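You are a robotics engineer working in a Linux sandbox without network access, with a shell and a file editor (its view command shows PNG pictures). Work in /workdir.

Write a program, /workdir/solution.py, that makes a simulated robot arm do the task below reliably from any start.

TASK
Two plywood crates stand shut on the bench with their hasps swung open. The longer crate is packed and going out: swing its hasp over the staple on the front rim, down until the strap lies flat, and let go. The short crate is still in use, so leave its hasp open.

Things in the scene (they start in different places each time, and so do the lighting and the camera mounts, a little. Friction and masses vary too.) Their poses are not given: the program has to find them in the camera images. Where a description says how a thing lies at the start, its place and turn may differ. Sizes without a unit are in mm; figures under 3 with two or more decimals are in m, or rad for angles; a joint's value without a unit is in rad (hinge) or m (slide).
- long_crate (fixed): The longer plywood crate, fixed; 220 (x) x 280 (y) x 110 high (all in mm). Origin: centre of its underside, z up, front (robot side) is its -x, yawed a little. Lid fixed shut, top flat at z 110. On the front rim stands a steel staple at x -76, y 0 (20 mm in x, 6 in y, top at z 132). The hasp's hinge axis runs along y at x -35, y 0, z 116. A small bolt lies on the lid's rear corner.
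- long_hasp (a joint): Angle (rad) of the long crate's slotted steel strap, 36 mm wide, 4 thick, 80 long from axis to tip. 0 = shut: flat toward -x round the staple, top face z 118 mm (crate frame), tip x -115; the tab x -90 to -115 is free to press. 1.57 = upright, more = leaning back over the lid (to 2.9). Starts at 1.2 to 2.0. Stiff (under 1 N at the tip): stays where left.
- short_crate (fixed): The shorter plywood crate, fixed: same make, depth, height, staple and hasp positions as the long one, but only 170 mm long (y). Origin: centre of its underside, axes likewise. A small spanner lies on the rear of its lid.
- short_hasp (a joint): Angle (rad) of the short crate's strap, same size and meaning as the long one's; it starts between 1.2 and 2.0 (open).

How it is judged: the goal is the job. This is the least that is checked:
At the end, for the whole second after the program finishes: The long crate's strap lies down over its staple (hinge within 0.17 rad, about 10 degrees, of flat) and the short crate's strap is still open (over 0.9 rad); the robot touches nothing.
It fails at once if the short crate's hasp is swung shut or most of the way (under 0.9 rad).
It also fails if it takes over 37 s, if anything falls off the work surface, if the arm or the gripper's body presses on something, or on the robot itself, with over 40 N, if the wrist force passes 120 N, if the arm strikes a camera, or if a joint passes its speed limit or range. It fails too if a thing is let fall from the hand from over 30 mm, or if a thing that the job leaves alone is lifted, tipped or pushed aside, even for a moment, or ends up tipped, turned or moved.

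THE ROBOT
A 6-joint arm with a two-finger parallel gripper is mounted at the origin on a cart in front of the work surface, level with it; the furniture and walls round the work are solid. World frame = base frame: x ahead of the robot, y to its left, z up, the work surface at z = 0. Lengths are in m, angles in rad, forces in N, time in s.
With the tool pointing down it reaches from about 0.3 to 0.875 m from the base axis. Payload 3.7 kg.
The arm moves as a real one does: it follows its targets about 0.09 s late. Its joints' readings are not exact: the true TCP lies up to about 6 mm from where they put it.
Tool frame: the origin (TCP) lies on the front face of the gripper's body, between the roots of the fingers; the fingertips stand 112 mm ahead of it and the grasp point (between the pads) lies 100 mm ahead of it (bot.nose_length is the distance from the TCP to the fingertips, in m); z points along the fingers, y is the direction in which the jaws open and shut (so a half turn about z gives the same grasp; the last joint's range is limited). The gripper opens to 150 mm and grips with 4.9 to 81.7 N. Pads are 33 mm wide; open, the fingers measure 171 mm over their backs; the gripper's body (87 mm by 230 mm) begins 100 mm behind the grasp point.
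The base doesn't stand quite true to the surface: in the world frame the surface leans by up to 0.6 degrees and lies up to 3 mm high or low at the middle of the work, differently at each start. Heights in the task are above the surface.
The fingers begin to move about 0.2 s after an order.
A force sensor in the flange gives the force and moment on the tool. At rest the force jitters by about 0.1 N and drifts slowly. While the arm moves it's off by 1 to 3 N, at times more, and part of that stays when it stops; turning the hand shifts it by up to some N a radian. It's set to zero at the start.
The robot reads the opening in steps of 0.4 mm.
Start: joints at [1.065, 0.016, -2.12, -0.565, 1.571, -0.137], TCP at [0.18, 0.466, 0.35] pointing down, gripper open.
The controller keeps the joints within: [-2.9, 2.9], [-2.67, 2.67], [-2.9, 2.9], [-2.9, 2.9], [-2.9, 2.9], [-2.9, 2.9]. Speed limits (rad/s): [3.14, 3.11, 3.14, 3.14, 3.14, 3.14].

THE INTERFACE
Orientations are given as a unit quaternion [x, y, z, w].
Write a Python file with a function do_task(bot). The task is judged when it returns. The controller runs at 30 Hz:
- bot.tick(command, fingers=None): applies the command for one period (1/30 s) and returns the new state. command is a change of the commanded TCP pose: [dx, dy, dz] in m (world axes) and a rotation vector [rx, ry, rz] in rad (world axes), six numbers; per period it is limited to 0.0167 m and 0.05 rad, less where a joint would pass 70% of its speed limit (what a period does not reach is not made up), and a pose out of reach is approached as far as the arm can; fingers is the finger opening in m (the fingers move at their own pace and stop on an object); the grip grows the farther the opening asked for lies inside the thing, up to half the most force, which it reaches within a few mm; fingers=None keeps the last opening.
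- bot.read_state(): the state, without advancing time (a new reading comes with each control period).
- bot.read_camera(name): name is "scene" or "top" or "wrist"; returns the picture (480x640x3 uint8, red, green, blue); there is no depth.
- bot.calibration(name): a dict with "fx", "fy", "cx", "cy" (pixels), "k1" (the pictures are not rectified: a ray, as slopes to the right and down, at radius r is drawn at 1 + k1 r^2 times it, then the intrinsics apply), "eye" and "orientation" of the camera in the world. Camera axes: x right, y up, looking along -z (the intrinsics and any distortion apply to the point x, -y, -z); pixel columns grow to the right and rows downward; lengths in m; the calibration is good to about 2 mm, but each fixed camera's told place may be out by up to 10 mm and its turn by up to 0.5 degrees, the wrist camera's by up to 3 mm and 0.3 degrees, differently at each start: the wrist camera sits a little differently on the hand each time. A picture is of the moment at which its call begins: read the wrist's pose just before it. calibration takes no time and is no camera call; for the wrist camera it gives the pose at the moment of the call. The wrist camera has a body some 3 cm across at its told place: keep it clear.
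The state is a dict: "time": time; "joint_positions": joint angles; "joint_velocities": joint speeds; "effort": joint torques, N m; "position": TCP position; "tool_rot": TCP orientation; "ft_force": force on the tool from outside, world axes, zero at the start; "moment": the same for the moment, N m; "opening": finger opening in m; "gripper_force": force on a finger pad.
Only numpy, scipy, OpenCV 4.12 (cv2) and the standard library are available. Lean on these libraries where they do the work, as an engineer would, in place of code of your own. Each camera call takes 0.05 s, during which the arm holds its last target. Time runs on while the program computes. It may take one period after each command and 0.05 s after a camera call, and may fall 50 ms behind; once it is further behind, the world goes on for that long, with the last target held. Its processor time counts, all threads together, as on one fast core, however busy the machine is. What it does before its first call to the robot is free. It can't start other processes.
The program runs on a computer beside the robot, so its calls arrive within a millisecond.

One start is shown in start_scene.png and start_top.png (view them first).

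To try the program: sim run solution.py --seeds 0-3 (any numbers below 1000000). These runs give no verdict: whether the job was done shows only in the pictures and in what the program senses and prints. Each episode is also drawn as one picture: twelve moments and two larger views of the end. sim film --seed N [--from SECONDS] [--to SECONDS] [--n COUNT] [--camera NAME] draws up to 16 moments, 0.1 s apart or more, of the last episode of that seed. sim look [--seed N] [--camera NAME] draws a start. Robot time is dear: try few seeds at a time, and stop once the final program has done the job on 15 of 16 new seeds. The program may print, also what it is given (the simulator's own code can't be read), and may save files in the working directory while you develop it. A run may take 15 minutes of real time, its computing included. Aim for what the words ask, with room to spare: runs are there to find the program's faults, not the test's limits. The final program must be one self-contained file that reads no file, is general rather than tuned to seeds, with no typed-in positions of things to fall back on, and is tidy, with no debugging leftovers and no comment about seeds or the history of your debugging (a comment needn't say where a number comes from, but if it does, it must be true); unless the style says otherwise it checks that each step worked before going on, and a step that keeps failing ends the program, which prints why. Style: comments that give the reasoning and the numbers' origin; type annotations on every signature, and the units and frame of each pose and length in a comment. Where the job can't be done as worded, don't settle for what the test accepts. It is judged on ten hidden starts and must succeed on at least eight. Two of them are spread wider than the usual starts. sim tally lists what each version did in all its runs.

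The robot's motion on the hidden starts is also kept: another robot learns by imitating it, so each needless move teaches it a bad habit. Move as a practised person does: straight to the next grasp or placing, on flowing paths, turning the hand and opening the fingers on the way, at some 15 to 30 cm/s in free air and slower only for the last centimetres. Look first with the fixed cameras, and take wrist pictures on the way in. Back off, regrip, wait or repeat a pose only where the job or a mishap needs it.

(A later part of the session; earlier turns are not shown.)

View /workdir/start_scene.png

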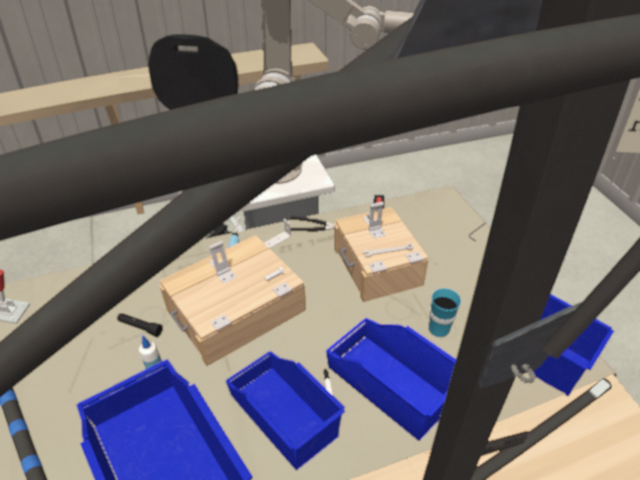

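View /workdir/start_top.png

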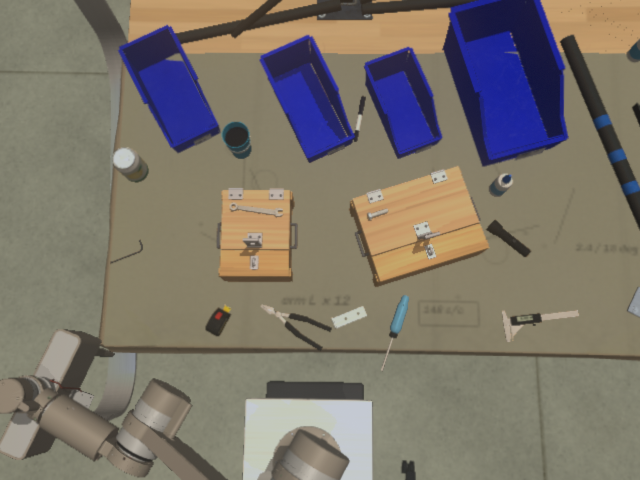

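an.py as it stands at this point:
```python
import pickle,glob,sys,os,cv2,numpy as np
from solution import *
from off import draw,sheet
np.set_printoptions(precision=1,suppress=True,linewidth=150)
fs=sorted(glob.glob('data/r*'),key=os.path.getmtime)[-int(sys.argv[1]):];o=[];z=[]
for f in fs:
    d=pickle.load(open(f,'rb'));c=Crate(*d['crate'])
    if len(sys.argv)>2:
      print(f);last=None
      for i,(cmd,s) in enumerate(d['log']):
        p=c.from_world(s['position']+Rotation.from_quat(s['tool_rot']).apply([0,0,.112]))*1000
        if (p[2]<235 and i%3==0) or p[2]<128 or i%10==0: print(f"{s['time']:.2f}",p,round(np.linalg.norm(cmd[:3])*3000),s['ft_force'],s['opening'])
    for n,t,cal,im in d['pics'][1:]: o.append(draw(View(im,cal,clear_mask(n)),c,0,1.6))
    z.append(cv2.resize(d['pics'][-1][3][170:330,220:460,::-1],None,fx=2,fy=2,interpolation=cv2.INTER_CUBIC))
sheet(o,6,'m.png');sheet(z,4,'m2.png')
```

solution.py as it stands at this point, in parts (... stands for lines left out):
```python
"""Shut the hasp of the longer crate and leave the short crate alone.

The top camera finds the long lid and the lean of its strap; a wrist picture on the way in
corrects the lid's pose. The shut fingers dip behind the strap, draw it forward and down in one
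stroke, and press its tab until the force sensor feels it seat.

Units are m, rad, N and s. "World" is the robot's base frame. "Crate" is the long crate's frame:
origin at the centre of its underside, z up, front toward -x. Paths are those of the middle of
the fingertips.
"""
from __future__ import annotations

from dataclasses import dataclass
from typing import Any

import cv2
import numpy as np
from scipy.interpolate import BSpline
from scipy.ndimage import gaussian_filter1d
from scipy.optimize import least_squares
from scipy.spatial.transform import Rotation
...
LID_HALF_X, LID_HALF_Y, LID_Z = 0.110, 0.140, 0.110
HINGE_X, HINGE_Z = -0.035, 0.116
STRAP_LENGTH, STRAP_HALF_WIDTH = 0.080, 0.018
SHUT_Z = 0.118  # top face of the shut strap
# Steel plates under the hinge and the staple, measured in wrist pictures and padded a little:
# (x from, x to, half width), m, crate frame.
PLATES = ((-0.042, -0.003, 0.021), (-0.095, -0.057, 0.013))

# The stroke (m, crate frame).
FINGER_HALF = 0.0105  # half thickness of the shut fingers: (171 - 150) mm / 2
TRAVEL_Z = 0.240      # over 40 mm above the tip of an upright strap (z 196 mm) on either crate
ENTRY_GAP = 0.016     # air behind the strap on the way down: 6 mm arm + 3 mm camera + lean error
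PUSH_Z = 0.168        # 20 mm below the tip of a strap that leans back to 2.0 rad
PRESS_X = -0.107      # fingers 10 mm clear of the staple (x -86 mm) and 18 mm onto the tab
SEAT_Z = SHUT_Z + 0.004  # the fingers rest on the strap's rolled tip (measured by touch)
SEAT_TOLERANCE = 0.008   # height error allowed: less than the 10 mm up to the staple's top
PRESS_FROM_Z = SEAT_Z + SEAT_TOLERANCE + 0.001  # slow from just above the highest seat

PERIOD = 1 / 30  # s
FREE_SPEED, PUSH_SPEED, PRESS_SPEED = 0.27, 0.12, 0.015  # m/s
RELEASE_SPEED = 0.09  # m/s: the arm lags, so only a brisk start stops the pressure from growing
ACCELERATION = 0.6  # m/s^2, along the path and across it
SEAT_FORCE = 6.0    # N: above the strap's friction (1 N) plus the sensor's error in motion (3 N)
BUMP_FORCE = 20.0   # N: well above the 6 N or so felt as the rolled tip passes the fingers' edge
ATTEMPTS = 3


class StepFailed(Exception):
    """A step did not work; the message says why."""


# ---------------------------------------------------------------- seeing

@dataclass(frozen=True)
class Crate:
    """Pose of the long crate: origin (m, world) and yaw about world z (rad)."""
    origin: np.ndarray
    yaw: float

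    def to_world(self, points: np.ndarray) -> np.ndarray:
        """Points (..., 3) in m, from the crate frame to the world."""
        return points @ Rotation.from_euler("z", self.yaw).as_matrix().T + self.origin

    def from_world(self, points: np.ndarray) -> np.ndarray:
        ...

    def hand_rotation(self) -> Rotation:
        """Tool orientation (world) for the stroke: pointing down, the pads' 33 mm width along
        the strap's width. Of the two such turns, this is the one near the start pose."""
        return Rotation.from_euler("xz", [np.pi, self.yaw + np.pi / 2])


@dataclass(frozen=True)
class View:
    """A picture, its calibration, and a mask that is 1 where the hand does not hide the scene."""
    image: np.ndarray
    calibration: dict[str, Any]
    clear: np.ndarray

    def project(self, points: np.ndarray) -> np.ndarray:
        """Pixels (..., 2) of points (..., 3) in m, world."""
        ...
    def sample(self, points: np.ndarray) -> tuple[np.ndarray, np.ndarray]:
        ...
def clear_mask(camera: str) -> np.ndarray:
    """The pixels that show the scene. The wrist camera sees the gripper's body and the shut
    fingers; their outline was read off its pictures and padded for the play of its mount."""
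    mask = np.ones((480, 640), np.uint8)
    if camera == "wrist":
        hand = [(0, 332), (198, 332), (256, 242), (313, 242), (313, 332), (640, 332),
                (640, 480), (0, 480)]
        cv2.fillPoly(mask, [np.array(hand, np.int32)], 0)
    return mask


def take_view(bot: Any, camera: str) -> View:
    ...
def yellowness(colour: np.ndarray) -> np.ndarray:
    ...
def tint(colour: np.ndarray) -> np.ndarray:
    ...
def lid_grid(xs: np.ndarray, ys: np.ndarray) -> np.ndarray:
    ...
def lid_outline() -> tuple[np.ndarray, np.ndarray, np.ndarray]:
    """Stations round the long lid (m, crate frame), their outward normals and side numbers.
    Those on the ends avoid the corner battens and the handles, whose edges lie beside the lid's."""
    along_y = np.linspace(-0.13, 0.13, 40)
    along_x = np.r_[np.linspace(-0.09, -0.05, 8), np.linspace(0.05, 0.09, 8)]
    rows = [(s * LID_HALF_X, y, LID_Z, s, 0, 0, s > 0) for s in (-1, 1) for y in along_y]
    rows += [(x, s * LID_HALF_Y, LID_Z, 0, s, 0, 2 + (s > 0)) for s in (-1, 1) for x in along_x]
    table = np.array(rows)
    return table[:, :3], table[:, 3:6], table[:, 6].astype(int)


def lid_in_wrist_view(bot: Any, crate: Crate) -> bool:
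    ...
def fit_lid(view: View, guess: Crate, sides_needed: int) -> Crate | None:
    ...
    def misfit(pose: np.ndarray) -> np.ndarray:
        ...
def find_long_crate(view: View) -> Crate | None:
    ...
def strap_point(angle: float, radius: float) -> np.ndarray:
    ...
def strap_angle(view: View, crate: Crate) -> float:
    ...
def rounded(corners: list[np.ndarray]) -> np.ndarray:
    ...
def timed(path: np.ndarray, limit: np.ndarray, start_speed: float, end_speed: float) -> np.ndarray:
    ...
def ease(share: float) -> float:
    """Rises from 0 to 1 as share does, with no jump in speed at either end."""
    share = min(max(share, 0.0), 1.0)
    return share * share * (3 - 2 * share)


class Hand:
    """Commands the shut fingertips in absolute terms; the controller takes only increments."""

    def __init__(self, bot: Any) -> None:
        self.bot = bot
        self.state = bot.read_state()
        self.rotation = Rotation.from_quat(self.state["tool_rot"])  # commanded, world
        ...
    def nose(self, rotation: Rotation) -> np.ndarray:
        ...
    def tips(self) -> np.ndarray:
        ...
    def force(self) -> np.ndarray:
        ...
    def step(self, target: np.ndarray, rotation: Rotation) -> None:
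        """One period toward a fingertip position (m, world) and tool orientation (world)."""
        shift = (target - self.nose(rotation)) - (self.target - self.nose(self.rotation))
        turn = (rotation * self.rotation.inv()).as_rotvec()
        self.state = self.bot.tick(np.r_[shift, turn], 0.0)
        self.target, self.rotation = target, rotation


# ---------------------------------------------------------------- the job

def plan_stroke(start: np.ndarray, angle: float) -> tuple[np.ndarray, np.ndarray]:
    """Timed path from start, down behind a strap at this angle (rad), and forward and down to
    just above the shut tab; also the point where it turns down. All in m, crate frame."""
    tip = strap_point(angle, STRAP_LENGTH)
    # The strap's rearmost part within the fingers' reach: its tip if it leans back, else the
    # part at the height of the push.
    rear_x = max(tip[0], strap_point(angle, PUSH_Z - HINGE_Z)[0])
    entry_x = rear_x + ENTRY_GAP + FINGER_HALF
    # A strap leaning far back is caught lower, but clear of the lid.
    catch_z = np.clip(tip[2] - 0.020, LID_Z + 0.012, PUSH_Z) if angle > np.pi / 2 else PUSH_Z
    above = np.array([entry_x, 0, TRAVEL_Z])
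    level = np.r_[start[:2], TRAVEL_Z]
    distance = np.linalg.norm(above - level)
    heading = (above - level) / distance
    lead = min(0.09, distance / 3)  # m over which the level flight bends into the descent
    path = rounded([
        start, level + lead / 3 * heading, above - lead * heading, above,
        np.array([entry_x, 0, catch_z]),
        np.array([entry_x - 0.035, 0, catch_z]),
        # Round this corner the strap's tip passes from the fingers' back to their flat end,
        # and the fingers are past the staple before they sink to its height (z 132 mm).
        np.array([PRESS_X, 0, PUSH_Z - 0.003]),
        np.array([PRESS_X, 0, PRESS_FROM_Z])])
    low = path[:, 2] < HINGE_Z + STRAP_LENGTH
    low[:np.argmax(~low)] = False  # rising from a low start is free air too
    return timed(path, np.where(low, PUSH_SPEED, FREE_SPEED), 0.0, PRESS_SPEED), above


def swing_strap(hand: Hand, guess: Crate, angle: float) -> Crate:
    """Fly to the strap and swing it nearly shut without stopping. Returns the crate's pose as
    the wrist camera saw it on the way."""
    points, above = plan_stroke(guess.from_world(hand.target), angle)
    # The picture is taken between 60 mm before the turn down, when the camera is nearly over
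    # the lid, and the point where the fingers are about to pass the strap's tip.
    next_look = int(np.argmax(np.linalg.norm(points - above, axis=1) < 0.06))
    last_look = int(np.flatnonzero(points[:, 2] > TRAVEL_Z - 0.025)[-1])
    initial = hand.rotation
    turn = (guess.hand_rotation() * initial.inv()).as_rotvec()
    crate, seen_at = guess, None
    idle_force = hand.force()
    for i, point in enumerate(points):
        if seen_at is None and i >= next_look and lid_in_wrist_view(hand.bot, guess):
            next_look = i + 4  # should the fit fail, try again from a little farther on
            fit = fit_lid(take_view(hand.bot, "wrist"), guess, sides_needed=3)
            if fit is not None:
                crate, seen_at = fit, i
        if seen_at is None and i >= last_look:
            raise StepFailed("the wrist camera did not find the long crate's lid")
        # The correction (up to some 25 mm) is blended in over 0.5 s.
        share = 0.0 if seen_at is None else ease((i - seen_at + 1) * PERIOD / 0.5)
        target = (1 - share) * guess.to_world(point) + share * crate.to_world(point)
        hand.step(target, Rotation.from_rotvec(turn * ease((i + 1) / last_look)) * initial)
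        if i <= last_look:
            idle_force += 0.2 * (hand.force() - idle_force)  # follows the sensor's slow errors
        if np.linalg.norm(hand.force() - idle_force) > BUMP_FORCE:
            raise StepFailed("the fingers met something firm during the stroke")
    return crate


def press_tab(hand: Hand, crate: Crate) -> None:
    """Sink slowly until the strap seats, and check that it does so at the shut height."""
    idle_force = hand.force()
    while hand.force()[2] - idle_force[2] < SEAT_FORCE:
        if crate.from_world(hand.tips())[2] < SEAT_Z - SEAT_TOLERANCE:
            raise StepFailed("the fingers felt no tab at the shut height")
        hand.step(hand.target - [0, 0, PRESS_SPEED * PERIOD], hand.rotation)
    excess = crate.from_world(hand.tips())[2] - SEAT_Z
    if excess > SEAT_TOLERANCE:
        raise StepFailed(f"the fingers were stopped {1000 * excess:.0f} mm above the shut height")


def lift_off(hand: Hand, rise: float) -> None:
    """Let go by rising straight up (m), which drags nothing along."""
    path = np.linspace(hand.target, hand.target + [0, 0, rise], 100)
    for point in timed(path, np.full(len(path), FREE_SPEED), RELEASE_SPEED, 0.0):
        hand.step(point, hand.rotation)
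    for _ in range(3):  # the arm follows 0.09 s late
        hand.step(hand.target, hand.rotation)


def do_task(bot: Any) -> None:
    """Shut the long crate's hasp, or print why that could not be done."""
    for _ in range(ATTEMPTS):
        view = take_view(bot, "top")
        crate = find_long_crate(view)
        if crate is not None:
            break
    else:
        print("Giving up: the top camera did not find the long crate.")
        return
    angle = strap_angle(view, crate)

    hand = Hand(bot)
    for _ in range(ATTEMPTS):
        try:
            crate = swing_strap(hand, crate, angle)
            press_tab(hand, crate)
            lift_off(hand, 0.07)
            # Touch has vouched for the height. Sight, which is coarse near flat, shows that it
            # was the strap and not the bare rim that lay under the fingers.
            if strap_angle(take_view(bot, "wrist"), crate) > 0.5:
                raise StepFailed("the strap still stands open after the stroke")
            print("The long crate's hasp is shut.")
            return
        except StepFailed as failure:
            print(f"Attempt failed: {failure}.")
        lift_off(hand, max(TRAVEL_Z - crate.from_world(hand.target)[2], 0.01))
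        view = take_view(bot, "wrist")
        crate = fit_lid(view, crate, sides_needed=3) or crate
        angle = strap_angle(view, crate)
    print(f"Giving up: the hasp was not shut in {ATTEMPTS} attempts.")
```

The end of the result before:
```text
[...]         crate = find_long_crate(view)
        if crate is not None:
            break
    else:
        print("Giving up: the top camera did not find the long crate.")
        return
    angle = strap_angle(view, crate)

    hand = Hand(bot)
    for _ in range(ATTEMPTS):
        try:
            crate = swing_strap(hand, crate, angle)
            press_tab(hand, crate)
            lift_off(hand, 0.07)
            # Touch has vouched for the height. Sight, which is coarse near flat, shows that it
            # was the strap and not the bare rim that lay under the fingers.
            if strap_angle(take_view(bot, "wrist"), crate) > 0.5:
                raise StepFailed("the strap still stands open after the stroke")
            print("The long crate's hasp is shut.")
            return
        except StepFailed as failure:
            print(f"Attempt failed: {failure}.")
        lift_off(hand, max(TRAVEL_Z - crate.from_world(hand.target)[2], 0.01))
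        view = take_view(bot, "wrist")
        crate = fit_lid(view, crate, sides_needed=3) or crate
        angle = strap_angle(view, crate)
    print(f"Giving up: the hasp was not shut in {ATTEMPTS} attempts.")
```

```bash
cd /workdir; cat > ends.py <<'E'
import sys,glob,cv2,numpy as np
o=[]
for s in range(int(sys.argv[1]),int(sys.argv[2])+1):
    im=cv2.imread(glob.glob(f'pics/film_*_{s}.png')[-1])[675:]
    a=np.hstack([cv2.resize(im[150:310,220:440],(440,320),interpolation=cv2.INTER_CUBIC),cv2.resize(im[90:310,690:1090],(582,320),interpolation=cv2.INTER_CUBIC)]);cv2.putText(a,str(s),(5,20),0,.7,(0,0,255),2);o.append(a)
cv2.imwrite('m.png',np.vstack([np.hstack(o[i:i+2]) for i in range(0,len(o),2)]))
E
sim run solution.py --seeds 5000-5007 | grep -v -e drawn -e printed; python3 ends.py 5000 5007
```

View /workdir/m.png

```text
seed 5000: ran (7.65 s)
  peaks (forces smoothed over 0.04 s; joint_speed as a share of its limit): {'wrist_N': 13.54, 'joint_speed': 0.23}
    The long crate's hasp is shut.
seed 5001: ran (7.65 s)
  peaks (forces smoothed over 0.04 s; joint_speed as a share of its limit): {'wrist_N': 9.27, 'joint_speed': 0.32}
    The long crate's hasp is shut.
seed 5002: ran (8.87 s, 0.05 s of it while the program computed)
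  peaks (forces smoothed over 0.04 s; joint_speed as a share of its limit): {'wrist_N': 16.75, 'joint_speed': 0.25}
    Attempt failed: the fingers met something firm during the stroke.
    The long crate's hasp is shut.
seed 5003: ran (7.28 s)
  peaks (forces smoothed over 0.04 s; joint_speed as a share of its limit): {'wrist_N': 10.74, 'joint_speed': 0.3}
    The long crate's hasp is shut.
seed 5004: stopped at 4.50 s: the force at the wrist passed 120 N (4.5 s)
  peaks (forces smoothed over 0.04 s; joint_speed as a share of its limit): {'wrist_N': 120.05, 'joint_speed': 0.29}
    Attempt failed: the fingers met something firm during the stroke.
seed 5005: ran (12.35 s)
  peaks (forces smoothed over 0.04 s; joint_speed as a share of its limit): {'wrist_N': 25.37, 'joint_speed': 0.28}
    Attempt failed: the fingers met something firm during the stroke.
    Attempt failed: the fingers met something firm during the stroke.
    The long crate's hasp is shut.
seed 5006: ran (6.68 s)
  peaks (forces smoothed over 0.04 s; joint_speed as a share of its limit): {'wrist_N': 11.65, 'joint_speed': 0.22}
    The long crate's hasp is shut.
seed 5007: ran (6.92 s)
  peaks (forces smoothed over 0.04 s; joint_speed as a share of its limit): {'wrist_N': 15.14, 'joint_speed': 0.27}
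    The long crate's hasp is shut.
8 run
```

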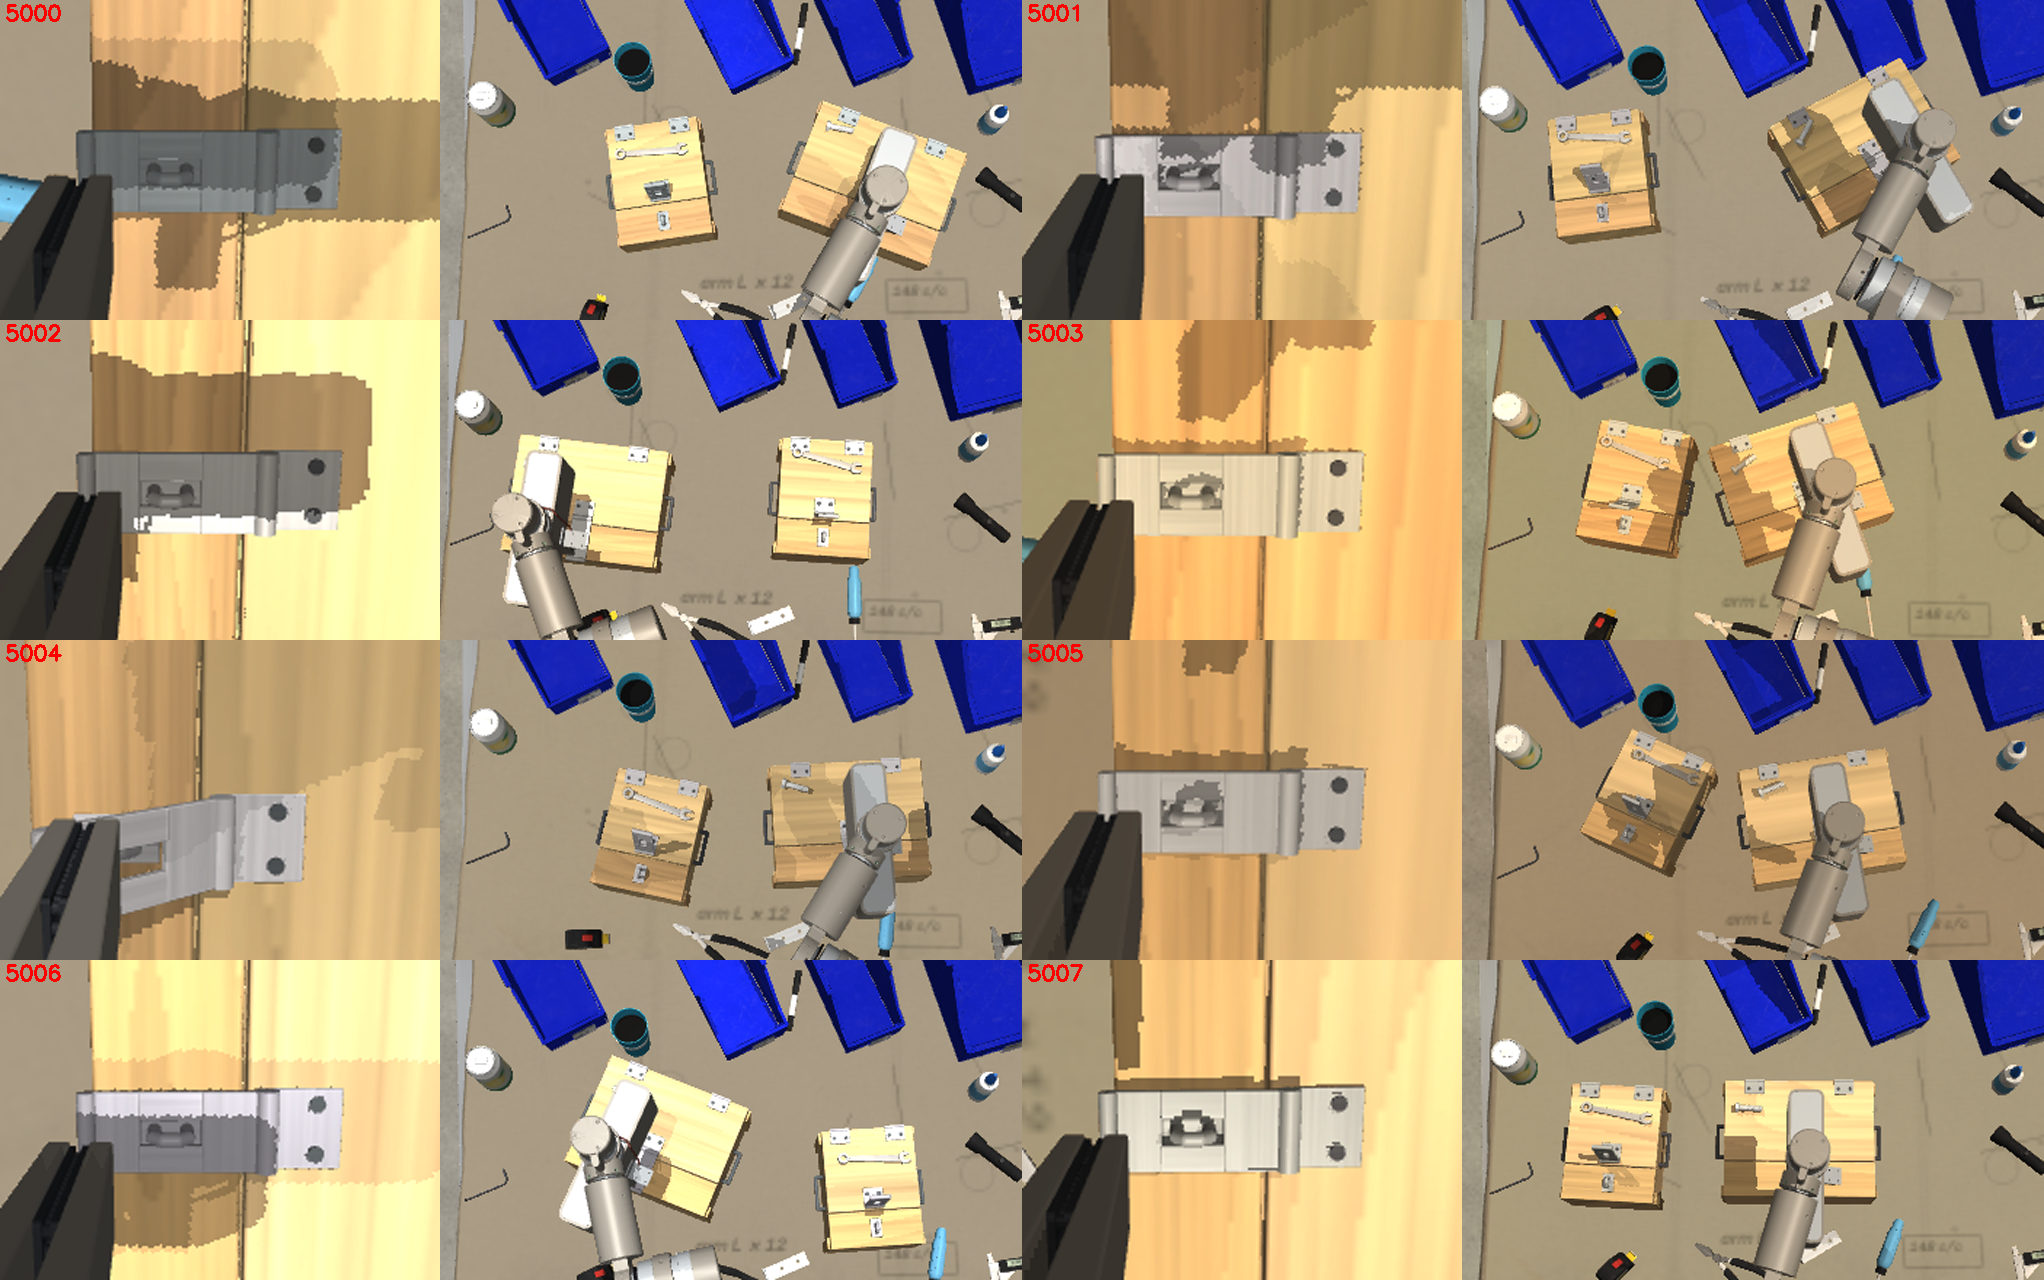

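```bash
cd /workdir; python3 - <<'E'
s=open('solution.py').read()
def r(a,b):
    global s
    assert a in s,a
    s=s.replace(a,b)
def blk(a,b,new):
    global s
    i=s.index(a); j=s.index(b,i) if b else len(s)
    s=s[:i]+new+s[j:]
blk("The top camera finds","Units are",'''The top camera finds the long lid and the lean of its strap; a wrist picture on the way in
corrects the lid's pose. The fingers dip behind the strap and carry it forward and down in one
arc about its hinge, until the force sensor feels it seat. They are parted like a fork, so that
the staple comes up between them. Pressing the free tab instead would mean sliding out over the
strap's rolled tip, where a fingertip can hook and jam.

''')
r("Paths are those of the middle of\nthe fingertips.","Paths are those of the point\nmidway between the fingertips.")
blk("# The stroke (m","class StepFailed",'''# The stroke (m, crate frame).
FORK_OPENING = 0.022  # each finger 8 mm clear of the 6 mm staple and 7 mm onto the 36 mm strap
FINGER_HALF = 0.0165  # half the pads' width, which lies along x
TRAVEL_Z = 0.240      # over 40 mm above the tip of an upright strap (z 196 mm) on either crate
ENTRY_GAP = 0.018     # air behind the strap's centre line: its rolled tip plus the sighting errors
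ARC_RADIUS = 0.056    # of the fingers' leading edge: good leverage, some 15 mm inside the roll
SEAT_TOLERANCE = 0.008  # height error allowed: well short of the 14 mm up to the staple's top
PRESS_FROM_Z = SHUT_Z + SEAT_TOLERANCE + 0.001  # slow from just above the highest seat

PERIOD = 1 / 30  # s
MAX_STEP = 0.016  # m: just inside the controller's limit for one period
FREE_SPEED, PUSH_SPEED, PRESS_SPEED = 0.27, 0.12, 0.015  # m/s
RELEASE_SPEED = 0.09  # m/s: the arm lags, so only a brisk start stops the pressure from growing
ACCELERATION = 0.6  # m/s^2, along the path and across it
TURN_RATE = 0.85    # rad/s on average; eased, it peaks at 1.3, inside the controller's 1.5
SEAT_FORCE = 6.0    # N: above the strap's friction (1.5 N here) plus the sensor's error (3 N)
BUMP_FORCE = 12.0   # N: twice that, so only a real obstacle stops the stroke
ATTEMPTS = 3


''')
blk('''        """Tool orientation (world) for''',"\n\n@dataclass(frozen=True)\nclass View",'''        """Tool orientation (world) for the stroke: pointing down, jaws opening along the hinge.
        Of the two such turns this is the nearer to the start, and its camera leads the way."""
        return Rotation.from_euler("xz", [np.pi, self.yaw])
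''')
r('''body and the shut
    fingers; their''','''body and the forked
    fingers; their''')
r("(198, 332), (256, 242), (313, 242), (313, 332)","(165, 332), (237, 242), (332, 242), (346, 332)")
r("np.linspace(-0.09, -0.05, 8), np.linspace(0.05, 0.09, 8)","np.linspace(-0.09, -0.05, 14), np.linspace(0.05, 0.09, 14)")
r("Commands the shut fingertips","Commands the forked fingertips")
blk('''        shift = (target - self.nose''',"\n\n# ------",'''        target = target + self.excess(target)
''') if False else None
r('''        shift = (target - self.nose''','''        ahead = target - self.target
        target = self.target + ahead * MAX_STEP / max(np.linalg.norm(ahead), MAX_STEP)
        shift = (target - self.nose''')
r("np.r_[shift, turn], 0.0)","np.r_[shift, turn], FORK_OPENING)")
blk("def plan_stroke","    initial = hand","""def plan_stroke(start: np.ndarray, angle: float, turn: float) -> tuple[np.ndarray, np.ndarray]:
    \"\"\"Timed path from start, down behind a strap at this angle (rad) and round its hinge to just
    above flat, leaving time for a turn of the hand (rad) in the air; also the point where the
    path turns down. All in m, crate frame.\"\"\"
    angle = max(angle, 1.2)  # a strap already part shut is met farther along the same arc
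    tip = strap_point(angle, STRAP_LENGTH)
    # The strap's rearmost part within the fingers' reach: its tip if it leans back, else the
    # part on the arc.
    entry_x = max(tip[0], strap_point(angle, ARC_RADIUS)[0]) + ENTRY_GAP + FINGER_HALF
    # Catch it 22 mm below its tip, but clear of the lid and no higher than the arc's top.
    catch = np.array([entry_x, 0, np.clip(tip[2] - 0.022, LID_Z + 0.012, HINGE_Z + ARC_RADIUS)])
    # Two corners of the octagon round the arc, which rounds to very nearly that circle.
    upper, lower = (strap_point(a, ARC_RADIUS / np.cos(np.pi / 8)) + [FINGER_HALF, 0, 0]
                    for a in (3 * np.pi / 8, np.pi / 8))
    above = np.array([entry_x, 0, TRAVEL_Z])
    level = np.r_[start[:2], TRAVEL_Z]
    distance = np.linalg.norm(above - level)
    heading = (above - level) / distance
    lead = min(0.09, distance / 3)  # m over which the level flight bends into the descent
    path = rounded([start, level + lead / 3 * heading, above - lead * heading, above,
                    catch, catch + 0.4 * (upper - catch), upper, lower,
                    np.r_[lower[:2], PRESS_FROM_Z]])
    free_speed = np.clip(distance * TURN_RATE / max(turn, 1e-3), PUSH_SPEED, FREE_SPEED)
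    limit = np.where(path[:, 2] < HINGE_Z + STRAP_LENGTH, PUSH_SPEED, free_speed)
    return timed(path, limit, 0.0, PRESS_SPEED), above


def swing_strap(hand: Hand, guess: Crate, angle: float) -> Crate:
    \"\"\"Fly to the strap, which stands at this angle (rad), and swing it nearly shut without
    stopping. Returns the crate's pose as the wrist camera saw it on the way.\"\"\"
""")
r('''.as_rotvec()
    crate, seen_at''','''.as_rotvec()
    points, above = plan_stroke(guess.from_world(hand.target), angle, np.linalg.norm(turn))
    # The picture is taken between 80 mm before the turn down, when the camera is over the lid,
    # and the point where the fingers are about to pass the strap's tip.
    next_look = int(np.argmax(np.linalg.norm(points - above, axis=1) < 0.08))
    last_look = int(np.flatnonzero(points[:, 2] > TRAVEL_Z - 0.025)[-1])
    crate, seen_at''')
r('''> BUMP_FORCE:
''','''> BUMP_FORCE:
            for _ in range(3):  # unload: back to where the lagging arm was before it struck
                hand.step(crate.to_world(points[max(i - 6, 0)]), hand.rotation)
''')
r("def press_tab","def seat_strap"); r("press_tab(","seat_strap("); r("SEAT_Z","SHUT_Z"); r("felt no tab","felt no strap")
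blk("def lift_off","    for _ in range(3):  # the arm follows",'''def withdraw(hand: Hand, crate: Crate, rise: float, back: float) -> None:
    """Let go: leave straight upward, clear of the staple, and end higher by rise (m) and toward
    the crate's front by back (m)."""
    start = crate.from_world(hand.target)
    path = rounded([start, start + [0, 0, 0.8 * rise], start + [-back, 0, rise]])
    for point in timed(path, np.full(len(path), FREE_SPEED), RELEASE_SPEED, 0.0):
        hand.step(crate.to_world(point), hand.rotation)
''')
r("lift_off(hand, 0.07)","withdraw(hand, crate, rise=0.08, back=0.05)  # this also uncovers the strap")
r("lift_off(hand, max(TRAVEL_Z - crate.from_world(hand.target)[2], 0.01))","withdraw(hand, crate, rise=max(TRAVEL_Z - crate.from_world(hand.target)[2], 0.01), back=0)")
r("crate) > 0.5:","crate) > 0.8:")
open('solution.py','w').write(s)
E
sed -i 's/press_tab/seat_strap/g' wrap.txt; awk 'length>100' solution.py
python3 -c "
from solution import *
for a in (1.2,2.0):
  p,_=plan_stroke(np.array([-.4,.3,.238]),a,1.2); q=p[p[:,2]<.215]; e=q-[FINGER_HALF+HINGE_X,0,HINGE_Z]
  print(len(p),[(round(x*1e3),round(z*1e3),round(np.hypot(u,w)*1e3)) for (x,_,z),(u,_,w) in list(zip(q,e))[::2]])"
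cat solution.py wrap.txt > t.py; sim run t.py --seeds 5004-5005 | grep -v drawn;sim run t.py --seeds 5002 | grep -v drawn; python3 an.py 3 v | awk '/data/||NR%1==0' | grep -v ' 2[34][0-9]\.[0-9 ]*\] ' | cut -c1-70
```

View /workdir/m.png

View /workdir/m2.png

```text
104 [(-21, 213, 97), (-21, 202, 86), (-21, 194, 78), (-21, 186, 70), (-22, 178, 62), (-23, 172, 56), (-24, 169, 54), (-26, 169, 54), (-31, 170, 56), (-35, 171, 57), (-40, 170, 58), (-46, 167, 57), (-52, 162, 56), (-58, 156, 56), (-63, 150, 56), (-68, 144, 57), (-72, 137, 58), (-74, 131, 58), (-74, 128, 57)]
116 [(32, 214, 110), (33, 203, 101), (33, 194, 94), (32, 186, 87), (30, 179, 79), (27, 172, 72), (23, 169, 67), (18, 168, 63), (11, 168, 60), (3, 169, 57), (-5, 169, 55), (-13, 170, 54), (-21, 171, 55), (-29, 170, 55), (-37, 169, 56), (-44, 166, 56), (-51, 161, 56), (-57, 156, 56), (-63, 151, 56), (-68, 144, 57), (-72, 137, 58), (-74, 131, 58), (-74, 128, 57)]
seed 5004: ran (7.48 s)
  peaks (forces smoothed over 0.04 s; joint_speed as a share of its limit): {'wrist_N': 25.99, 'joint_speed': 0.22}
  printed:
    fit (array([ 0.5587, -0.2059, -0.012 ]), np.float64(0.069))
    angle 1.48
    fit (array([ 0.5693, -0.2115, -0.0008]), np.float64(0.063))
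    seat [-7.400e+01 -1.000e-01  1.191e+02] cmd [-74.5   0.  117. ] [-13.4   5.5  18.8]
    angle 0.0
    The long crate's hasp is shut.
    pics [0.0, 2.82, 6.13]
seed 5005: ran (7.35 s)
  peaks (forces smoothed over 0.04 s; joint_speed as a share of its limit): {'wrist_N': 26.13, 'joint_speed': 0.22}
  printed:
    fit (array([ 0.573 , -0.1199, -0.0046]), np.float64(0.13))
    angle 1.84
    fit (array([ 0.5845, -0.114 ,  0.0022]), np.float64(0.133))
    seat [-73.9  -0.2 120.3] cmd [-74.5  -0.  118. ] [-11.9   6.4  17.7]
    angle 0.0
    The long crate's hasp is shut.
    pics [0.0, 2.62, 6.0]
2 run
seed 5002: ran (6.5 s)
  peaks (forces smoothed over 0.04 s; joint_speed as a share of its limit): {'wrist_N': 20.43, 'joint_speed': 0.2}
  printed:
    fit (array([0.5713, 0.2554, 0.0168]), np.float64(-0.102))
    angle 1.68
    fit None
    fit (array([0.5691, 0.2472, 0.0065]), np.float64(-0.087))
    seat [-74.2   0.6 117.9] cmd [-74.5  -0.  116. ] [-0.2  1.9 12.4]
    angle 0.08
    The long crate's hasp is shut.
    pics [0.0, 1.65, 1.83, 5.15]
1 run
data/r0.573_-0.120.pkl
3.13 [ 15.5   5.6 228.6] 12 [-1.3  2.8 -0.3] 0.021982
3.23 [ 20.5   1.  218.3] 16 [-1.1  2.7  0.6] 0.021982
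3.33 [ 21.2  -0.2 203.3] 12 [-0.4  2.8  0.4] 0.021982
3.43 [ 19.3   0.5 189.2] 12 [-0.9  2.7 -0.1] 0.021982
3.47 [ 18.6   0.5 185.3] 11 [-1.4  3.7  1.2] 0.021982
3.53 [ 16.3   0.6 178.3] 7 [-1.   3.8 -1.2] 0.021982
3.63 [ 10.3   0.8 171.2] 8 [-0.3  3.4 -0.6] 0.021982
3.73 [  2.6   0.5 170.5] 12 [-0.4  2.2 -0.6] 0.021982
3.80 [ -4.3   0.3 171.8] 12 [0.  3.  0.9] 0.021982
3.83 [ -8.1   0.3 172.3] 12 [-0.1  3.5  0.6] 0.021982
3.93 [-20.1   0.2 173.1] 12 [-0.1  3.2  0.1] 0.021982
4.03 [-31.8   0.1 172.4] 12 [0.8 3.1 0.9] 0.021982
4.13 [-42.7  -0.  168.7] 12 [ 0.1  2.6 -0.5] 0.021982
4.23 [-52.7  -0.1 161.9] 12 [-0.9  3.4  1.4] 0.021982
4.33 [-61.3  -0.1 154. ] 12 [-0.8  3.6  0.3] 0.021982
4.43 [-68.4  -0.1 144.9] 10 [-0.   3.1 -0.5] 0.021982
4.47 [-70.4  -0.1 141.6] 8 [0.1 2.4 0.8] 0.021982
4.53 [-73.3   0.1 135. ] 4 [-0.5  2.4  0.3] 0.021982
4.63 [-74.8   0.4 128.5] 2 [-2.1  2.3  0.2] 0.021982
4.67 [-74.7   0.3 127.6] 2 [-2.2  2.5 -0.3] 0.021982
4.70 [-74.4   0.1 127.2] 2 [-1.9  2.8  0.3] 0.021982
4.73 [-74.  -0. 127.] 2 [-1.8  3.2  0.4] 0.021982
4.77 [-73.7  -0.2 126.7] 2 [-1.4  3.1  1.2] 0.021982
4.80 [-73.6  -0.3 126.4] 2 [-1.6  3.5  1.3] 0.021982
4.83 [-73.6  -0.3 125.9] 2 [-1.4  3.8  1.5] 0.021982
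4.87 [-73.6  -0.3 125.4] 2 [-1.5  3.   1.5] 0.021982
4.90 [-73.7  -0.3 124.8] 2 [-1.2  2.7  1.2] 0.021982
4.93 [-73.8  -0.3 124.2] 2 [-1.2  2.5  1. ] 0.021982
4.97 [-73.8  -0.2 123.6] 2 [-1.2  2.5  0.6] 0.021982
5.00 [-73.9  -0.2 123. ] 2 [-1.   2.4  1.1] 0.021982
5.03 [-73.9  -0.2 122.4] 2 [-1.3  2.8  0.7] 0.021982
5.07 [-73.9  -0.2 121.8] 2 [-1.2  2.5  0.8] 0.021982
5.10 [-74.   -0.2 121.2] 2 [-1.   2.4  0.6] 0.021982
5.13 [-74.   -0.1 120.6] 2 [-1.   2.4  1.3] 0.021982
5.17 [-73.9  -0.2 120.3] 2 [-11.9   6.4  17.7] 0.021982
5.20 [-73.8  -0.2 120.2] 10 [-20.5   9.1  29.8] 0.021982
5.23 [-73.9  -0.2 120.3] 12 [-9.1  5.4 15.4] 0.021982
5.27 [-74.6   0.2 120.9] 14 [-0.8  3.4 -1.7] 0.021982
5.30 [-75.8   0.8 122.3] 16 [-0.4  2.7 -2.6] 0.021982
5.33 [-76.6   1.3 125.4] 18 [-0.5  3.2 -3.1] 0.021982
5.43 [-78.4   1.6 142.1] 21 [ 0.8  2.9 -1.4] 0.021982
5.47 [-79.7   1.4 149.1] 20 [-0.6  2.7 -1.1] 0.021982
5.53 [-83.8   1.  163.4] 19 [-0.7  4.2 -0.6] 0.021982
5.63 [-93.9   0.5 181. ] 16 [0.1 3.3 0. ] 0.021982
5.73 [-106.6    0.1  192.3] 11 [-0.7  3.6  0.9] 0.021982
5.80 [-114.2    0.2  196.2] 7 [-1.   3.2  0.4] 0.021982
5.83 [-117.3    0.3  197.3] 5 [-1.2  3.1  0.2] 0.021982
5.93 [-123.1    0.4  198.5] 0 [-1.5  3.1 -0.1] 0.021982
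data/r0.559_-0.206.pkl
1.68 [-193.6  378.3  229.5] 27 [-0.3 -1.1 -0.6] 0.021982
1.75 [-186.1  362.2  229.4] 27 [-1.2  0.6 -0.3] 0.021982
1.78 [-182.2  354.1  229.5] 27 [-0.4  1.5 -0.9] 0.021982
1.88 [-170.7  329.9  229.5] 27 [-1.6  0.5 -1.7] 0.021982
1.98 [-159.2  305.7  229.6] 27 [-2.   0.9 -0. ] 0.021982
2.08 [-147.8  281.5  229.6] 27 [-1.9  1.  -1.2] 0.021982
2.18 [-136.3  257.3  229.6] 27 [-1.6  2.7 -0.8] 0.021982
2.28 [-124.8  233.1  229.6] 27 [-1.4  1.6  0.1] 0.021982
2.38 [-113.4  208.9  229.6] 27 [-1.2  0.5  1. ] 0.021982
2.42 [-109.5  200.9  229.6] 27 [-1.6  2.3  0.8] 0.021982
2.48 [-101.9  184.7  229.7] 27 [-1.3  2.1 -1. ] 0.021982
2.58 [-90.4 160.5 229.7] 27 [-1.6  0.3  1.4] 0.021982
2.68 [-78.9 136.3 229.7] 27 [-1.8  0.1 -0.6] 0.021982
2.75 [-71.  120.1 229.9] 27 [-1.5  0.6 -0.6] 0.021982
3.33 [-10.8   8.  229.2] 12 [-1.8  0.2  1. ] 0.021982
3.43 [ -6.3   1.4 219.9] 16 [-1.8  0.2  1. ] 0.021982
3.47 [ -5.4   0.2 215.7] 15 [-1.3  0.9  1.3] 0.021982
3.53 [ -5.2  -0.3 205.4] 12 [-0.8  1.1  0.3] 0.021982
3.63 [ -6.7   0.6 190.8] 12 [-1.6  0.5 -1.1] 0.021982
3.73 [ -8.3   0.7 179.6] 7 [-1.8  0.8 -0.2] 0.021982
3.80 [-10.7   1.  174. ] 4 [-0.7  0.3 -0.6] 0.021982
3.83 [-12.1   1.  172.3] 6 [-1.   0.4 -0.8] 0.021982
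3.93 [-16.9   0.7 171.2] 11 [-0.9  0.9 -0.5] 0.021982
4.03 [-26.3   0.2 172.4] 10 [-1.2  0.6  0.2] 0.021982
4.13 [-36.9   0.1 172.1] 12 [-0.7  2.  -0.2] 0.021982
4.23 [-46.9  -0.1 167.2] 12 [-0.8  0.5  1.8] 0.021982
4.33 [-56.2  -0.  159.4] 12 [-1.9 -0.1  0.7] 0.021982
4.43 [-64.2  -0.1 151.2] 12 [-1.1 -0.1  1.1] 0.021982
4.47 [-66.6  -0.1 148.2] 12 [-1.4  0.7  0.9] 0.021982
4.53 [-70.7  -0.1 141.5] 8 [-0.7  0.2  0.6] 0.021982
4.63 [-74.5   0.3 132.2] 2 [-1.3  0.4 -0.1] 0.021982
4.73 [-74.9   0.3 127.6] 2 [-2.2  1.   0.2] 0.021982
4.77 [-74.6   0.1 127.2] 2 [-2.2  0.8  0.5] 0.021982
4.80 [-74.2  -0.1 126.9] 2 [-2.   0.4  0.7] 0.021982
4.83 [-74.   -0.3 126.7] 2 [-2.1  0.9  0.5] 0.021982
4.87 [-73.8  -0.4 126.3] 2 [-2.   1.1  0.9] 0.021982
4.90 [-73.8  -0.4 125.8] 2 [-2.   1.2  1.2] 0.021982
4.93 [-73.8  -0.4 125.3] 2 [-2.   0.9  0.9] 0.021982
4.97 [-73.9  -0.4 124.7] 2 [-1.7  1.   0.9] 0.021982
5.00 [-74.   -0.4 124. ] 2 [-1.8  0.2  1.2] 0.021982
5.03 [-74.   -0.4 123.4] 2 [-2.2  0.5  1.3] 0.021982
5.07 [-74.1  -0.3 122.8] 2 [-1.7  0.1  1.3] 0.021982
5.10 [-74.1  -0.3 122.2] 2 [-1.6 -0.4  1.2] 0.021982
5.13 [-74.1  -0.2 121.6] 2 [-1.8 -0.2  0.9] 0.021982
5.17 [-74.1  -0.2 121. ] 2 [-1.5 -0.   1.1] 0.021982
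5.20 [-74.1  -0.1 120.5] 2 [-1.8 -0.   1. ] 0.021982
5.23 [-74.1  -0.  119.9] 2 [-1.7  0.   0.8] 0.021982
5.27 [-74.1  -0.  119.4] 2 [-2.5  0.2  1.9] 0.021982
5.30 [-74.   -0.1 119.1] 2 [-13.4   5.5  18.8] 0.021982
5.33 [-74.   -0.2 119. ] 10 [-19.5   8.2  27.8] 0.021982
5.37 [-74.   -0.1 119.2] 12 [-10.8   3.3  15.6] 0.021982
5.40 [-74.6   0.4 119.8] 14 [-1.9  1.  -0.7] 0.021982
5.43 [-75.7   1.1 121.2] 16 [-2.   0.8 -2. ] 0.021982
5.47 [-76.5   1.7 124.2] 18 [-1.6  1.3 -1.2] 0.021982
5.53 [-77.4   2.  134.4] 21 [-2.7  0.7 -0.7] 0.021982
5.63 [-81.4   1.6 155.1] 20 [-1.8  1.   0. ] 0.021982
5.73 [-90.    0.9 174.5] 18 [-2.1  1.2  0.5] 0.021982
5.80 [-98.    0.5 184.4] 15 [-2.  -0.3  0.3] 0.021982
5.83 [-102.3    0.3  188.2] 13 [-1.6 -0.   0.2] 0.021982
5.93 [-114.2    0.4  194.9] 7 [-3.1  2.   0.8] 0.021982
6.03 [-121.8    0.5  197.1] 1 [-2.2 -0.1  0.1] 0.021982
6.13 [-124.     0.5  197.2] 0 [-1.3  0.6  0. ] 0.021982
data/r0.571_0.255.pkl
0.75 [-310.1  144.   250.2] 27 [-0.6  2.3  1.5] 0.069357
1.08 [-227.8  109.   252.6] 27 [3.8 4.3 1.1] 0.02274
1.42 [-145.6   74.1  252.6] 27 [ 4.9  5.2 -1.7] 0.021982
1.80 [-61.9  38.3 251.9] 27 [ 4.4  5.7 -1.5] 0.021982
2.28 [  6.7   3.7 225.5] 17 [7.3 4.  0.2] 0.021982
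2.38 [  9.2   0.6 209.4] 14 [ 7.2  3.8 -0.1] 0.021982
2.48 [  7.8  -0.5 193.3] 12 [ 6.9  3.8 -0.1] 0.021982
2.52 [  7.4  -0.7 189.1] 12 [7.6 4.2 0.5] 0.021982
2.58 [  6.5  -0.9 181.7] 9 [ 8.7  3.7 -0.6] 0.021982
2.68 [  2.3  -1.1 172.8] 6 [ 8.2  3.7 -0.3] 0.021982
2.78 [ -3.7  -0.9 170. ] 11 [ 8.6  3.4 -0.7] 0.021982
2.85 [ -9.3  -0.3 171. ] 12 [9.7 3.2 1. ] 0.021982
2.88 [-12.9  -0.1 171.6] 12 [9.7 3.6 0.5] 0.021982
2.98 [-25.    0.1 172.6] 12 [ 7.8  3.6 -0.4] 0.021982
3.08 [-36.4   0.4 171.5] 12 [8.3 3.6 0.7] 0.021982
3.18 [-46.6   0.6 166.7] 12 [8.1 4.1 1.6] 0.021982
3.28 [-56.    0.6 159. ] 12 [8.5 4.5 0.6] 0.021982
3.38 [-64.    0.7 151. ] 12 [8.5 4.4 0.9] 0.021982
3.48 [-70.5   0.7 141.4] 8 [7.8 4.8 0.7] 0.021982
3.52 [-72.1   0.6 138. ] 6 [7.6 4.3 0.4] 0.021982
3.58 [-74.3   0.4 132.1] 2 [7.1 4.6 0.1] 0.021982
3.68 [-74.7   0.3 127.5] 2 [7.4 3.7 0.2] 0.021982
3.72 [-74.4   0.4 127.1] 2 [7.5 3.6 0.6] 0.021982
3.75 [-74.1   0.6 126.8] 2 [7.4 3.5 0.8] 0.021982
3.78 [-73.8   0.7 126.6] 2 [7.4 3.7 1.2] 0.021982
3.82 [-73.7   0.8 126.2] 2 [7.4 3.4 1. ] 0.021982
3.85 [-73.6   0.8 125.8] 2 [7.7 3.7 1.2] 0.021982
3.88 [-73.7   0.8 125.2] 2 [7.6 3.8 1. ] 0.021982
3.92 [-73.8   0.7 124.6] 2 [7.1 4.3 0.7] 0.021982
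3.95 [-73.8   0.7 124. ] 2 [7.4 3.7 0.7] 0.021982
3.98 [-73.9   0.7 123.4] 2 [7.  4.1 0.5] 0.021982
4.02 [-74.    0.6 122.8] 2 [7.8 4.4 0.4] 0.021982
4.05 [-74.    0.6 122.2] 2 [8.  4.1 0.8] 0.021982
4.08 [-74.1   0.6 121.6] 2 [7.8 4.2 0.5] 0.021982
4.12 [-74.1   0.6 121. ] 2 [8.1 4.5 1.2] 0.021982
4.15 [-74.2   0.6 120.4] 2 [7.9 4.2 0.8] 0.021982
4.18 [-74.2   0.6 119.9] 2 [7.3 4.5 0.5] 0.021982
4.22 [-74.2   0.5 119.3] 2 [7.4 4.7 0.5] 0.021982
4.25 [-74.2   0.5 118.8] 2 [7.3 4.  1.1] 0.021982
4.28 [-74.2   0.5 118.3] 2 [7.4 3.8 1.1] 0.021982
4.32 [-74.2   0.6 117.9] 2 [-0.2  1.9 12.4] 0.021982
4.35 [-74.1   0.7 117.8] 10 [-8.4 -1.5 22.6] 0.021982
4.38 [-74.2   0.6 117.9] 12 [ 0.2  1.  12.5] 0.021982
4.42 [-74.9   0.3 118.4] 14 [ 7.5  3.9 -1.8] 0.021982
4.45 [-76.   -0.3 119.9] 16 [ 7.   3.7 -1.6] 0.021982
4.48 [-76.8  -0.6 123. ] 18 [ 8.   5.1 -0.9] 0.021982
4.52 [-77.2  -0.8 127.6] 20 [ 8.2  4.7 -1. ] 0.021982
4.58 [-78.4  -0.9 139.8] 21 [ 7.6  5.3 -1.1] 0.021982
4.68 [-83.8  -0.4 161. ] 19 [9.  3.3 0.7] 0.021982
4.78 [-93.9   0.1 178.7] 16 [9.5 4.5 0.1] 0.021982
4.85 [-102.4    0.4  187.1] 13 [8.6 2.6 0.8] 0.021982
4.88 [-106.6    0.5  190. ] 11 [7.1 4.3 1. ] 0.021982
4.98 [-117.5    0.4  194.9] 5 [6.5 3.7 0. ] 0.021982
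5.08 [-123.3    0.3  196.2] 0 [ 6.3  3.6 -0.4] 0.021982
```

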